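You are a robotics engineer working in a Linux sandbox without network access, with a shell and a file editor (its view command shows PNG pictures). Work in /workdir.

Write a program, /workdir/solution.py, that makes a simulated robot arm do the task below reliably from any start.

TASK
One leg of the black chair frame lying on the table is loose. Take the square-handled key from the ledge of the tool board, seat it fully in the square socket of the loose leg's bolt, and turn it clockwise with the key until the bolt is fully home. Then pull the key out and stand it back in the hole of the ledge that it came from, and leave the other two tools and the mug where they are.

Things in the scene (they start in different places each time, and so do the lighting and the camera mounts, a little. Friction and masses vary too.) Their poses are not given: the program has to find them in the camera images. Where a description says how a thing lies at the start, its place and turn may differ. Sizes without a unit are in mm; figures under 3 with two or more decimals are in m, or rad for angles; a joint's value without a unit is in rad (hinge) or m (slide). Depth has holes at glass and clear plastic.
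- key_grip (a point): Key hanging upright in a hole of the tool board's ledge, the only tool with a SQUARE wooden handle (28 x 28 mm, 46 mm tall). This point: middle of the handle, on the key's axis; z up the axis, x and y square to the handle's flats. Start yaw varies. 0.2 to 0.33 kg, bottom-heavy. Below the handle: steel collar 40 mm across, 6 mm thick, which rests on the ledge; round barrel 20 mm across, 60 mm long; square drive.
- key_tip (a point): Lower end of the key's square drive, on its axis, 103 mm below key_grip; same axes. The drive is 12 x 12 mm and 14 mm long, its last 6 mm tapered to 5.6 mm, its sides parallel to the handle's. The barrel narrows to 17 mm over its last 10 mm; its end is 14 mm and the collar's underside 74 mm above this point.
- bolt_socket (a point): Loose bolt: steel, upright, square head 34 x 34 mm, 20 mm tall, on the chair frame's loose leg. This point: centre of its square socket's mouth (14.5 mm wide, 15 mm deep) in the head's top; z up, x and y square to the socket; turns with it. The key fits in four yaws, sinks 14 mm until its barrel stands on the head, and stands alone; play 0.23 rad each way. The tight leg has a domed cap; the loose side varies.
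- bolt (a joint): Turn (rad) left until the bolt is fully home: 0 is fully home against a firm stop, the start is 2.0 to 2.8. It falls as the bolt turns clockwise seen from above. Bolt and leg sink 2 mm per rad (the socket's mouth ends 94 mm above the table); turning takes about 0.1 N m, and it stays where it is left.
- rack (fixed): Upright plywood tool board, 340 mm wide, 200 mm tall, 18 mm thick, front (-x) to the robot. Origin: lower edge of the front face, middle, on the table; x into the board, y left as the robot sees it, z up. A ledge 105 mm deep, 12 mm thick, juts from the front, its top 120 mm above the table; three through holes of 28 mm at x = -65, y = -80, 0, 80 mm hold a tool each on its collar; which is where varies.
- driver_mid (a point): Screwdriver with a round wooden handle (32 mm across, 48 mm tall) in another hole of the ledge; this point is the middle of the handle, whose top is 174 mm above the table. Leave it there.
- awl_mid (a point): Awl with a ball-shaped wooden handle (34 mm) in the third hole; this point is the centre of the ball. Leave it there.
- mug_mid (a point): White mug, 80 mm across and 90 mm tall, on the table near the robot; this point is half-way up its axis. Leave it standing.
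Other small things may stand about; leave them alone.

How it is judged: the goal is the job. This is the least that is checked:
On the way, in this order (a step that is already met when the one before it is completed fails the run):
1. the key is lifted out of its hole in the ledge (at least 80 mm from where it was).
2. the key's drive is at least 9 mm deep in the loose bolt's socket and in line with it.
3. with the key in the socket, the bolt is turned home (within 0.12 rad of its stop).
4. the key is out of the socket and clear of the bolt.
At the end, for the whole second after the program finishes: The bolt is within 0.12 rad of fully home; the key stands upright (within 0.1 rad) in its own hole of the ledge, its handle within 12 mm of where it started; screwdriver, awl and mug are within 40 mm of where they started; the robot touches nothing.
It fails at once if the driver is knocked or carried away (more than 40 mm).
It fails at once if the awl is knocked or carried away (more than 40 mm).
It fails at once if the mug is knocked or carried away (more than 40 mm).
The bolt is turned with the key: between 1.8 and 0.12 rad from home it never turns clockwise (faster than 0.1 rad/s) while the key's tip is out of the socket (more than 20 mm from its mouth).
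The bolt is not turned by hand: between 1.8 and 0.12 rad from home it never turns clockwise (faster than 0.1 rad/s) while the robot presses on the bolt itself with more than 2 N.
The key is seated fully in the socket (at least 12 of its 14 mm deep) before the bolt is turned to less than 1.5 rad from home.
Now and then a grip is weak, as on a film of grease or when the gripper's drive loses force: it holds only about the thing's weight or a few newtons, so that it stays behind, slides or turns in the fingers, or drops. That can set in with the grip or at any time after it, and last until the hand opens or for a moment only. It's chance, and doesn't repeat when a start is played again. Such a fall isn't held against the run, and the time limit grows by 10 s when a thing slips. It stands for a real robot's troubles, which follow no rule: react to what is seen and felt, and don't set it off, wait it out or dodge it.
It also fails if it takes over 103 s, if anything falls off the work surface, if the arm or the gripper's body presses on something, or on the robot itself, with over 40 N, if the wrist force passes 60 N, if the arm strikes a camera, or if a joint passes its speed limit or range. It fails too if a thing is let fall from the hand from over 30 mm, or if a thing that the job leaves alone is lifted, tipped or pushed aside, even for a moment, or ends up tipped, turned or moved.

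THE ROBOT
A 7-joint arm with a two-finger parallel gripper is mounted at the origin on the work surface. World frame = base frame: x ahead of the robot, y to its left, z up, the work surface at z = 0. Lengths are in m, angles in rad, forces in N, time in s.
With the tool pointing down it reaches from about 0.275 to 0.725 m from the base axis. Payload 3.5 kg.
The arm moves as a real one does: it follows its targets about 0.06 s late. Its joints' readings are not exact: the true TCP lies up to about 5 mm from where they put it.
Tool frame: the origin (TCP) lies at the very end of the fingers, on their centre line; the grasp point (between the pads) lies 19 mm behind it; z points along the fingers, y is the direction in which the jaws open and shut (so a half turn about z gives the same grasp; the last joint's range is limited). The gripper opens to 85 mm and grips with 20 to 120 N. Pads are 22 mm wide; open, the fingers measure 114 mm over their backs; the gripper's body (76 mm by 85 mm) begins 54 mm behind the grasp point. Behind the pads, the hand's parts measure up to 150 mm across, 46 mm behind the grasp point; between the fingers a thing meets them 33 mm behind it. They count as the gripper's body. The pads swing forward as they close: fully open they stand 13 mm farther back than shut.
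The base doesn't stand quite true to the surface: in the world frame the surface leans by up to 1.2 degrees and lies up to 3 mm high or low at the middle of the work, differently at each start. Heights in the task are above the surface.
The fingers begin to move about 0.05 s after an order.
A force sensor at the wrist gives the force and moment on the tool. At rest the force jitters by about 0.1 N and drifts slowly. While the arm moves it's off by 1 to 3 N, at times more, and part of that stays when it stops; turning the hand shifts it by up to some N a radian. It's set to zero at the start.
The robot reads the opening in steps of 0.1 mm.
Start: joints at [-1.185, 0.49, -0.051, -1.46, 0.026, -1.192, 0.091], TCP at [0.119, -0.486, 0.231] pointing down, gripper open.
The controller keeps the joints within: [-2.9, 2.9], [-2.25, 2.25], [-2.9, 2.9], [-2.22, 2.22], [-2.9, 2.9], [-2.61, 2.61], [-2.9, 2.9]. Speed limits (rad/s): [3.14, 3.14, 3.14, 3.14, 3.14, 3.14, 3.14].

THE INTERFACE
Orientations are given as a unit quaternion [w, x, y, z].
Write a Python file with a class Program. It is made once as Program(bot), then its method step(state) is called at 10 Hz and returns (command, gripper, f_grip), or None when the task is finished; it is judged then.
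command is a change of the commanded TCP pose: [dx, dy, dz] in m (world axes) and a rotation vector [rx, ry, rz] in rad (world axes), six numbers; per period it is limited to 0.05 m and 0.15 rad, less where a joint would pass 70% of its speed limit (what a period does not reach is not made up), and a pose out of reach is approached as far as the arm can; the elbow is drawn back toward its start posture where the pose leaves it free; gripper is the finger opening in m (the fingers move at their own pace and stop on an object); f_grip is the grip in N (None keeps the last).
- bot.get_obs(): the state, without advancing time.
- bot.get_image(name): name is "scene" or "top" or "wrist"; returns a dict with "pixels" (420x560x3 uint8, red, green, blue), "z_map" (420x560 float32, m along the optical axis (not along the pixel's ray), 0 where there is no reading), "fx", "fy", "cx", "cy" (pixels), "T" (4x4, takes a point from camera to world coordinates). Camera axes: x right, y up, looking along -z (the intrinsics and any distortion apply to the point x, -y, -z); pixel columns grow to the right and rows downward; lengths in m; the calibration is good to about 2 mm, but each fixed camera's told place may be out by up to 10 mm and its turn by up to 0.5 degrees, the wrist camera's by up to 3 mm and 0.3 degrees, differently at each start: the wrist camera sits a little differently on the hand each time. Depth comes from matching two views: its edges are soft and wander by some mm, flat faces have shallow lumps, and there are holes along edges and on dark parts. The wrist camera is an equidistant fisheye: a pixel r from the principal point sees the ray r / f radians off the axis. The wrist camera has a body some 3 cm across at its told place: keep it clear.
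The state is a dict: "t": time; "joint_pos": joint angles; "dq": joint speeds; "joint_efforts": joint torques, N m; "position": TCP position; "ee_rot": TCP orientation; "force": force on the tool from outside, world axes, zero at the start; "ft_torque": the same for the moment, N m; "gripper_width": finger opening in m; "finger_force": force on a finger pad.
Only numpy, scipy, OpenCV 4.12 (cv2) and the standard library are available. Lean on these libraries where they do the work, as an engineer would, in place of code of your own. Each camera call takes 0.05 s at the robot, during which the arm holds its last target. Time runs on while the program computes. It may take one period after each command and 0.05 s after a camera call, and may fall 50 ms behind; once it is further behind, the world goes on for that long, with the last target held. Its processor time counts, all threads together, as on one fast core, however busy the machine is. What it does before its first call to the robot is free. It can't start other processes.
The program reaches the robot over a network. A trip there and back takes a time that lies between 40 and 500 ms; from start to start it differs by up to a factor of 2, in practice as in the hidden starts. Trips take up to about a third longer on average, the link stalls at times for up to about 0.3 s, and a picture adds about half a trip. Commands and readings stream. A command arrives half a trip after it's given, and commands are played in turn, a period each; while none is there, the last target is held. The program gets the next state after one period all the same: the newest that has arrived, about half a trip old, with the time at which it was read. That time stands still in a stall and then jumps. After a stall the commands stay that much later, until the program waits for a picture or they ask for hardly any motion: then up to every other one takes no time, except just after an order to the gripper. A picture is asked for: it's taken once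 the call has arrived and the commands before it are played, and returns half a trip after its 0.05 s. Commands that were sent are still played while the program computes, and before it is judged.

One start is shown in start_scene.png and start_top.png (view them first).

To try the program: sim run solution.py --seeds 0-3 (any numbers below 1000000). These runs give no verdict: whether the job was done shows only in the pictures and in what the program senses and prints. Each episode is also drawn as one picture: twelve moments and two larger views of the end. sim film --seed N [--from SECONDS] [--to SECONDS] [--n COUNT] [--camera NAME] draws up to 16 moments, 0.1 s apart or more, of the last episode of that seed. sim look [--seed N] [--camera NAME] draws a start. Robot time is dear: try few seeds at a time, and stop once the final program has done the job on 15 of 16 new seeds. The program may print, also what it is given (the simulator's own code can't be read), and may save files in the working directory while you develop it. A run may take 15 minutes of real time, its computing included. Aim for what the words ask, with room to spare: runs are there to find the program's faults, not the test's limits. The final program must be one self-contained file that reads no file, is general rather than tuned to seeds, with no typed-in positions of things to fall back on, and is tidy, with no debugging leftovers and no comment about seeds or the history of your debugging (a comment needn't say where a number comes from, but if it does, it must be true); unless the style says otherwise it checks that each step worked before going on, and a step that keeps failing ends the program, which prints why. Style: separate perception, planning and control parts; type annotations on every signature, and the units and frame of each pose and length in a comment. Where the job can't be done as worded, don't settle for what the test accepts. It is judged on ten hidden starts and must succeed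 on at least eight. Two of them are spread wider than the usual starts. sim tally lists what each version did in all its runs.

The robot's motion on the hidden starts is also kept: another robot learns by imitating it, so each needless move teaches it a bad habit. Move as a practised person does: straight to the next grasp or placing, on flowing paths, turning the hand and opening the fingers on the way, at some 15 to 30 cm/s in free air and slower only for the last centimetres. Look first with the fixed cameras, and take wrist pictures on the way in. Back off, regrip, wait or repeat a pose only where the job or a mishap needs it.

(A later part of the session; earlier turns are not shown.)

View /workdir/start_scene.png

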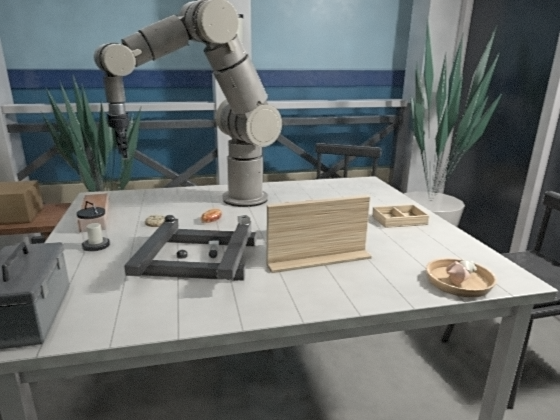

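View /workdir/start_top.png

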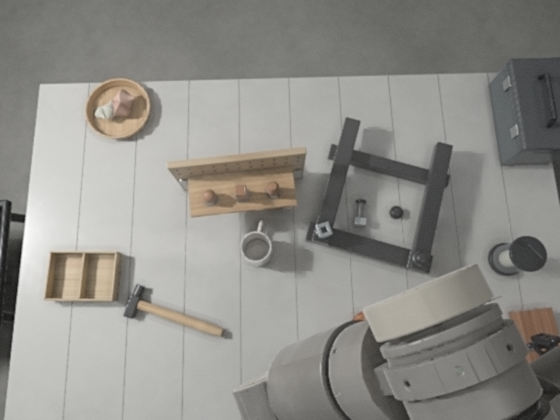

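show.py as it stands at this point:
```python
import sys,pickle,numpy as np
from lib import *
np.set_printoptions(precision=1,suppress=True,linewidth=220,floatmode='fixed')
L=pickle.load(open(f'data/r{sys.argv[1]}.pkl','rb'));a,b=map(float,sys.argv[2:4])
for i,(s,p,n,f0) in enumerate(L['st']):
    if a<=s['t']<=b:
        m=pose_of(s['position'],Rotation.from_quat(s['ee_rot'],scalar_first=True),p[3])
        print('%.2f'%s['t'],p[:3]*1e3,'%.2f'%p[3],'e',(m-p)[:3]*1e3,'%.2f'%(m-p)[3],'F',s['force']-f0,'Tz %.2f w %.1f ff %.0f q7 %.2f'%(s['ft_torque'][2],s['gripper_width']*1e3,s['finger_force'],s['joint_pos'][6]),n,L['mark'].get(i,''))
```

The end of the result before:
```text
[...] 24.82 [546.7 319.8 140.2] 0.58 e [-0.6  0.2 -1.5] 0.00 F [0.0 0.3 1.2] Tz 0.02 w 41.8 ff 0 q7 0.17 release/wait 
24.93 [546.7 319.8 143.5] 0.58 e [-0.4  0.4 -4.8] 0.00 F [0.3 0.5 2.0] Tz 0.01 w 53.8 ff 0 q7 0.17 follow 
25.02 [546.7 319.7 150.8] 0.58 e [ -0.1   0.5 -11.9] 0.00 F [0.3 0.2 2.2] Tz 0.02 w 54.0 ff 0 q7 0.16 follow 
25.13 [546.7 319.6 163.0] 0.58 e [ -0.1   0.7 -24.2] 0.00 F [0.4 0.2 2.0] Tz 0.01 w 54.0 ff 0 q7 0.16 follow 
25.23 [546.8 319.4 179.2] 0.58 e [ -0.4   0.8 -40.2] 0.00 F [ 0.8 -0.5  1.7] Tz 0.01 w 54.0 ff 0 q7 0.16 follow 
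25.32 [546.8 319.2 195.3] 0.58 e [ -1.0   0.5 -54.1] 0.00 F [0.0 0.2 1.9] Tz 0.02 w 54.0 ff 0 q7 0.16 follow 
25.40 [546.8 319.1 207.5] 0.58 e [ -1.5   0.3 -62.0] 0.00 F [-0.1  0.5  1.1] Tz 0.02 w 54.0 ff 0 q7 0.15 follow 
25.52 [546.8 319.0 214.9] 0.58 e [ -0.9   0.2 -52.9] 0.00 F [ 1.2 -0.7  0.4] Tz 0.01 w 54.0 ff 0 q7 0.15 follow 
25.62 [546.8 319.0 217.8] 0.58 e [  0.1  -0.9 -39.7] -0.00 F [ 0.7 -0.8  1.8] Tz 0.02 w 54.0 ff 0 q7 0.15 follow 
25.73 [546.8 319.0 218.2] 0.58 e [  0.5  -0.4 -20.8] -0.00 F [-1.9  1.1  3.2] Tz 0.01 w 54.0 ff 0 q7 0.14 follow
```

```bash
cd /workdir; python3 show.py 1 10.8 18; ls -t pics | head -3; cp pics/$(ls -t pics | head -1) a.png
```

View /workdir/a.png

```text
10.82 [ 470.6 -395.7  192.7] 1.07 e [-1.0 -0.8  0.7] -0.00 F [-0.9  0.1 -1.2] Tz 0.01 w 27.4 ff 59 q7 -1.63 creep_down creep
10.92 [ 470.6 -395.7  191.1] 1.07 e [-0.8 -1.3  0.7] -0.00 F [ 0.0 -0.2 -0.4] Tz 0.03 w 27.4 ff 59 q7 -1.63 creep_down 
11.01 [ 470.6 -395.7  189.5] 1.07 e [-0.6 -1.3  2.4] -0.00 F [-0.5 -0.3 -0.3] Tz 0.02 w 27.4 ff 59 q7 -1.63 creep_down 
11.12 [ 470.5 -395.8  187.9] 1.07 e [ 0.1 -1.4  3.3] -0.00 F [ 0.1 -0.5 -0.0] Tz 0.02 w 27.4 ff 59 q7 -1.63 creep_down 
11.22 [ 470.5 -395.8  186.8] 1.07 e [-0.0 -1.0  3.1] -0.00 F [-0.2 -0.2 -0.1] Tz 0.01 w 27.4 ff 59 q7 -1.63 creep_down 
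11.32 [ 470.5 -395.8  185.4] 1.07 e [ 0.1 -1.0  3.3] -0.00 F [-0.2  0.2  0.0] Tz 0.01 w 27.4 ff 59 q7 -1.63 creep_down 
11.43 [ 470.5 -395.8  184.1] 1.07 e [-0.0 -0.7  2.7] -0.00 F [-0.0 -0.4 -0.6] Tz 0.02 w 27.4 ff 59 q7 -1.63 creep_down 
11.52 [ 470.4 -395.8  182.5] 1.07 e [ 0.0 -0.6  2.9] -0.00 F [ 0.1 -0.9 -0.3] Tz 0.02 w 27.4 ff 59 q7 -1.63 creep_down 
11.61 [ 470.4 -395.8  180.9] 1.07 e [-0.0 -0.4  3.1] -0.00 F [-0.6 -0.4 -0.3] Tz 0.02 w 27.4 ff 59 q7 -1.63 creep_down 
11.72 [ 470.4 -395.8  179.6] 1.07 e [ 0.1 -0.3  2.6] -0.00 F [-0.5 -1.1 -0.1] Tz 0.02 w 27.4 ff 59 q7 -1.63 creep_down 
11.80 [ 470.3 -395.8  178.0] 1.07 e [ 0.3 -0.0  2.9] -0.00 F [-0.2 -0.3 -0.4] Tz 0.02 w 27.4 ff 59 q7 -1.63 creep_down 
11.92 [ 470.3 -395.8  176.4] 1.07 e [0.4 0.1 2.8] 0.00 F [-0.3 -0.4 -0.1] Tz 0.01 w 27.4 ff 59 q7 -1.62 creep_down 
12.02 [ 470.3 -395.8  174.8] 1.07 e [ 0.5 -0.1  2.9] 0.00 F [ 0.5 -0.9 -0.3] Tz 0.02 w 27.4 ff 59 q7 -1.62 creep_down 
12.10 [ 470.2 -395.8  173.2] 1.07 e [0.5 0.0 3.1] 0.00 F [ 0.4 -0.1 -0.8] Tz 0.01 w 27.4 ff 59 q7 -1.62 creep_down 
12.22 [ 470.2 -395.8  172.7] 1.07 e [ 0.5 -0.6  2.7] -0.00 F [-1.1  1.9 12.6] Tz 0.01 w 27.4 ff 61 q7 -1.62 creep_down 
12.32 [ 470.3 -395.9  172.9] 1.03 e [ 0.5 -0.8  2.4] 0.04 F [-2.1  3.5 20.5] Tz -0.00 w 27.4 ff 62 q7 -1.62  turn
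12.41 [ 470.4 -395.9  173.2] 0.95 e [ 0.5 -0.9  2.1] 0.12 F [-2.2  3.1 21.8] Tz 0.02 w 27.4 ff 62 q7 -1.62  
12.51 [ 470.5 -396.0  173.2] 0.83 e [ 0.2 -1.3  2.0] 0.20 F [-1.1  3.9 26.2] Tz 0.07 w 27.4 ff 62 q7 -1.58  
12.61 [ 470.7 -396.1  173.4] 0.71 e [-0.2 -1.3  1.8] 0.24 F [-1.9  5.6 23.8] Tz 0.09 w 27.4 ff 62 q7 -1.51  
12.72 [ 470.7 -396.2  173.5] 0.59 e [-0.3 -1.0  1.5] 0.22 F [-2.8  4.8 24.5] Tz 0.08 w 27.4 ff 62 q7 -1.39  
12.82 [ 470.8 -396.3  173.6] 0.47 e [-0.4 -0.8  1.2] 0.23 F [-1.9  6.3 23.3] Tz 0.09 w 27.4 ff 62 q7 -1.28  
12.92 [ 470.8 -396.3  173.7] 0.35 e [-0.4 -0.5  1.0] 0.23 F [-1.4  6.8 23.5] Tz 0.07 w 27.4 ff 62 q7 -1.17  
13.02 [ 470.8 -396.4  173.8] 0.23 e [-0.4 -0.2  0.8] 0.23 F [-2.9  6.1 21.9] Tz 0.07 w 27.4 ff 62 q7 -1.06  
13.12 [ 470.8 -396.5  173.9] 0.11 e [-0.3  0.1  0.6] 0.22 F [-1.8  8.1 21.0] Tz 0.08 w 27.4 ff 62 q7 -0.94  
13.22 [ 470.8 -396.5  174.0] -0.01 e [-0.3  0.1  0.3] 0.22 F [-0.5  6.3 18.8] Tz 0.09 w 27.4 ff 62 q7 -0.83  
13.30 [ 470.7 -396.6  174.0] -0.13 e [-0.2  0.3  0.2] 0.25 F [-0.7  7.3 17.5] Tz 0.09 w 27.4 ff 61 q7 -0.74  
13.39 [ 470.7 -396.6  174.0] -0.25 e [-0.1  0.3  0.0] 0.26 F [-1.6  6.6 14.7] Tz 0.09 w 27.4 ff 61 q7 -0.64  
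13.52 [ 470.6 -396.7  173.9] -0.37 e [-0.0  0.4 -0.2] 0.23 F [-0.7  5.2 13.8] Tz 0.09 w 27.4 ff 61 q7 -0.50  
13.62 [ 470.5 -396.8  173.9] -0.49 e [ 0.1  0.5 -0.3] 0.23 F [-0.8  4.6 12.7] Tz 0.09 w 27.4 ff 61 q7 -0.39  
13.72 [ 470.3 -396.9  173.7] -0.61 e [ 0.2  0.7 -0.4] 0.23 F [-0.5  4.5 11.4] Tz 0.09 w 27.4 ff 61 q7 -0.27  
13.82 [ 470.2 -397.0  173.6] -0.73 e [ 0.4  0.8 -0.5] 0.23 F [ 1.4  3.4 10.4] Tz 0.08 w 27.4 ff 61 q7 -0.16  
13.92 [ 470.1 -397.1  173.5] -0.83 e [ 0.5  0.9 -0.6] 0.21 F [ 0.3  4.5 11.3] Tz 0.08 w 27.4 ff 61 q7 -0.04  
14.01 [ 469.9 -397.2  173.4] -0.91 e [ 0.6  0.9 -0.7] 0.19 F [ 1.4  3.8 10.6] Tz 0.09 w 27.4 ff 60 q7 0.06  
14.11 [ 469.9 -397.2  173.4] -0.98 e [ 0.7  0.9 -0.9] 0.15 F [ 1.5  4.4 11.0] Tz 0.08 w 27.4 ff 60 q7 0.16  
14.22 [ 469.8 -397.2  173.4] -1.03 e [ 0.8  0.8 -1.1] 0.11 F [ 1.3  4.0 10.4] Tz 0.08 w 27.4 ff 60 q7 0.24  
14.30 [ 469.7 -397.2  173.4] -1.08 e [ 0.8  0.8 -1.1] 0.11 F [1.7 4.2 9.4] Tz 0.07 w 27.4 ff 60 q7 0.30  
14.42 [ 469.7 -397.2  173.4] -1.13 e [ 0.9  0.8 -1.2] 0.10 F [1.5 3.9 7.1] Tz 0.08 w 27.4 ff 60 q7 0.36  
14.52 [ 469.6 -397.2  173.3] -1.18 e [ 0.9  0.8 -1.2] 0.10 F [1.2 3.9 6.4] Tz 0.07 w 27.4 ff 60 q7 0.41  
14.62 [ 469.5 -397.2  173.2] -1.23 e [ 1.1  0.9 -1.2] 0.09 F [1.4 3.3 6.7] Tz 0.08 w 27.4 ff 60 q7 0.46  
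14.72 [ 469.4 -397.2  173.1] -1.28 e [ 1.2  0.9 -1.2] 0.10 F [0.6 2.6 6.5] Tz 0.08 w 27.4 ff 60 q7 0.51  
14.81 [ 469.4 -397.2  173.0] -1.33 e [ 1.3  1.0 -1.2] 0.10 F [1.1 2.1 6.9] Tz 0.09 w 27.4 ff 60 q7 0.55  
14.92 [ 469.3 -397.2  173.0] -1.38 e [ 1.4  1.0 -1.3] 0.10 F [1.4 2.3 8.7] Tz 0.07 w 27.4 ff 60 q7 0.61  
15.01 [ 469.2 -397.2  172.9] -1.43 e [ 1.5  1.0 -1.4] 0.10 F [ 1.7  1.5 10.5] Tz 0.07 w 27.4 ff 60 q7 0.66  
15.12 [ 469.1 -397.2  172.9] -1.48 e [ 1.6  1.0 -1.5] 0.10 F [1.3 2.0 9.4] Tz 0.07 w 27.4 ff 60 q7 0.71  
15.22 [ 469.0 -397.2  172.9] -1.53 e [ 1.6  1.0 -1.5] 0.10 F [1.4 2.0 8.0] Tz 0.07 w 27.4 ff 60 q7 0.76  
15.31 [ 468.9 -397.2  172.8] -1.58 e [ 1.7  1.0 -1.5] 0.10 F [1.8 2.2 7.5] Tz 0.08 w 27.4 ff 60 q7 0.80  
15.42 [ 468.8 -397.2  172.8] -1.63 e [ 1.8  1.0 -1.6] 0.10 F [2.9 1.3 8.3] Tz 0.09 w 27.4 ff 60 q7 0.86  
15.52 [ 468.7 -397.2  172.7] -1.68 e [ 1.8  1.0 -1.6] 0.10 F [2.5 2.0 7.5] Tz 0.09 w 27.4 ff 60 q7 0.91  
15.62 [ 468.6 -397.2  172.6] -1.73 e [ 1.9  1.0 -1.6] 0.10 F [2.3 1.3 6.8] Tz 0.08 w 27.4 ff 60 q7 0.96  
15.72 [ 468.5 -397.2  172.6] -1.78 e [ 2.0  0.9 -1.7] 0.10 F [2.8 1.3 5.9] Tz 0.07 w 27.4 ff 60 q7 1.01  
15.81 [ 468.5 -397.2  172.5] -1.83 e [ 2.0  0.9 -1.6] 0.11 F [3.3 1.3 5.5] Tz 0.08 w 27.4 ff 60 q7 1.05  
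15.92 [ 468.4 -397.2  172.4] -1.88 e [ 2.1  0.9 -1.6] 0.10 F [3.6 1.0 5.7] Tz 0.08 w 27.4 ff 60 q7 1.11  
16.02 [ 468.3 -397.1  172.3] -1.93 e [ 2.1  0.9 -1.6] 0.10 F [3.3 0.6 5.9] Tz 0.09 w 27.4 ff 60 q7 1.16  
16.12 [ 468.2 -397.1  172.2] -1.98 e [ 2.2  0.8 -1.6] 0.10 F [3.0 0.1 5.5] Tz 0.09 w 27.4 ff 60 q7 1.21  
16.22 [ 468.2 -397.1  172.1] -2.03 e [ 2.3  0.8 -1.5] 0.10 F [2.7 0.6 6.4] Tz 0.19 w 27.4 ff 60 q7 1.26  
16.31 [ 468.1 -397.0  172.0] -2.08 e [ 2.3  0.7 -1.4] 0.11 F [3.7 1.6 7.1] Tz 0.27 w 27.4 ff 60 q7 1.30  
16.43 [ 468.0 -397.0  171.9] -2.13 e [ 2.4  0.7 -1.4] 0.10 F [3.8 0.6 7.8] Tz 0.34 w 27.4 ff 60 q7 1.36  
16.52 [ 468.0 -396.9  171.8] -2.18 e [ 2.4  0.6 -1.3] 0.10 F [2.8 0.6 7.8] Tz 0.33 w 27.4 ff 60 q7 1.41  
16.61 [ 467.9 -396.9  171.8] -2.23 e [ 2.5  0.6 -1.3] 0.11 F [3.8 0.4 8.1] Tz 0.35 w 27.4 ff 60 q7 1.45  
16.71 [ 467.9 -396.8  171.7] -2.28 e [ 2.5  0.5 -1.2] 0.11 F [3.4 0.6 8.3] Tz 0.29 w 27.4 ff 60 q7 1.50  
16.80 [ 467.8 -396.7  171.7] -2.33 e [ 2.5  0.4 -1.2] 0.11 F [3.7 0.7 8.6] Tz 0.25 w 27.4 ff 60 q7 1.55  
16.92 [ 467.8 -396.7  171.6] -2.37 e [ 2.5  0.4 -1.1] 0.10 F [4.5 0.4 9.3] Tz 0.21 w 27.4 ff 60 q7 1.61  
17.02 [ 467.8 -396.7  171.6] -2.35 e [ 2.5  0.4 -1.1] 0.03 F [3.8 0.5 9.5] Tz 0.19 w 27.4 ff 60 q7 1.66 follow back
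17.12 [ 467.8 -396.7  171.6] -2.31 e [ 2.4  0.4 -1.1] -0.05 F [ 3.8  0.8 10.1] Tz 0.09 w 27.4 ff 60 q7 1.70 follow 
17.20 [ 467.9 -396.8  171.6] -2.25 e [ 2.3  0.5 -1.1] -0.11 F [ 3.9  1.6 10.1] Tz -0.14 w 27.4 ff 61 q7 1.70 follow 
17.31 [ 468.0 -396.9  171.7] -2.19 e [ 2.3  0.6 -1.2] -0.12 F [4.1 0.7 9.6] Tz -0.17 w 27.4 ff 61 q7 1.66 follow 
17.42 [ 468.1 -396.9  172.8] -2.16 e [ 2.2  0.6 -2.1] -0.09 F [ 3.3  1.0 10.0] Tz -0.18 w 27.4 ff 61 q7 1.61 follow 
17.52 [ 468.2 -396.9  177.0] -2.15 e [ 2.2  0.6 -6.2] -0.04 F [4.2 1.3 8.6] Tz -0.16 w 27.4 ff 60 q7 1.56 follow 
17.60 [ 468.3 -396.9  182.8] -2.15 e [  2.1   0.7 -11.9] -0.02 F [ 3.9 -0.3  1.8] Tz -0.13 w 27.4 ff 59 q7 1.54 follow 
17.73 [ 468.5 -396.8  189.7] -2.15 e [  1.7   1.2 -18.1] -0.00 F [ 10.3  -6.9 -28.0] Tz 0.01 w 27.3 ff 62 q7 1.53 follow 
17.81 [ 468.7 -396.8  200.8] -2.15 e [  1.4   1.1 -24.8] 0.00 F [ 10.5  -6.8 -17.4] Tz 0.03 w 27.3 ff 63 q7 1.53 follow 
17.92 [ 469.1 -396.6  217.5] -2.15 e [ -2.0   0.1 -30.4] -0.00 F [ 1.0 -2.3 -0.2] Tz 0.00 w 27.3 ff 65 q7 1.54 follow 
film_17_1.png
film_17_0.png
film_15_5.png
```

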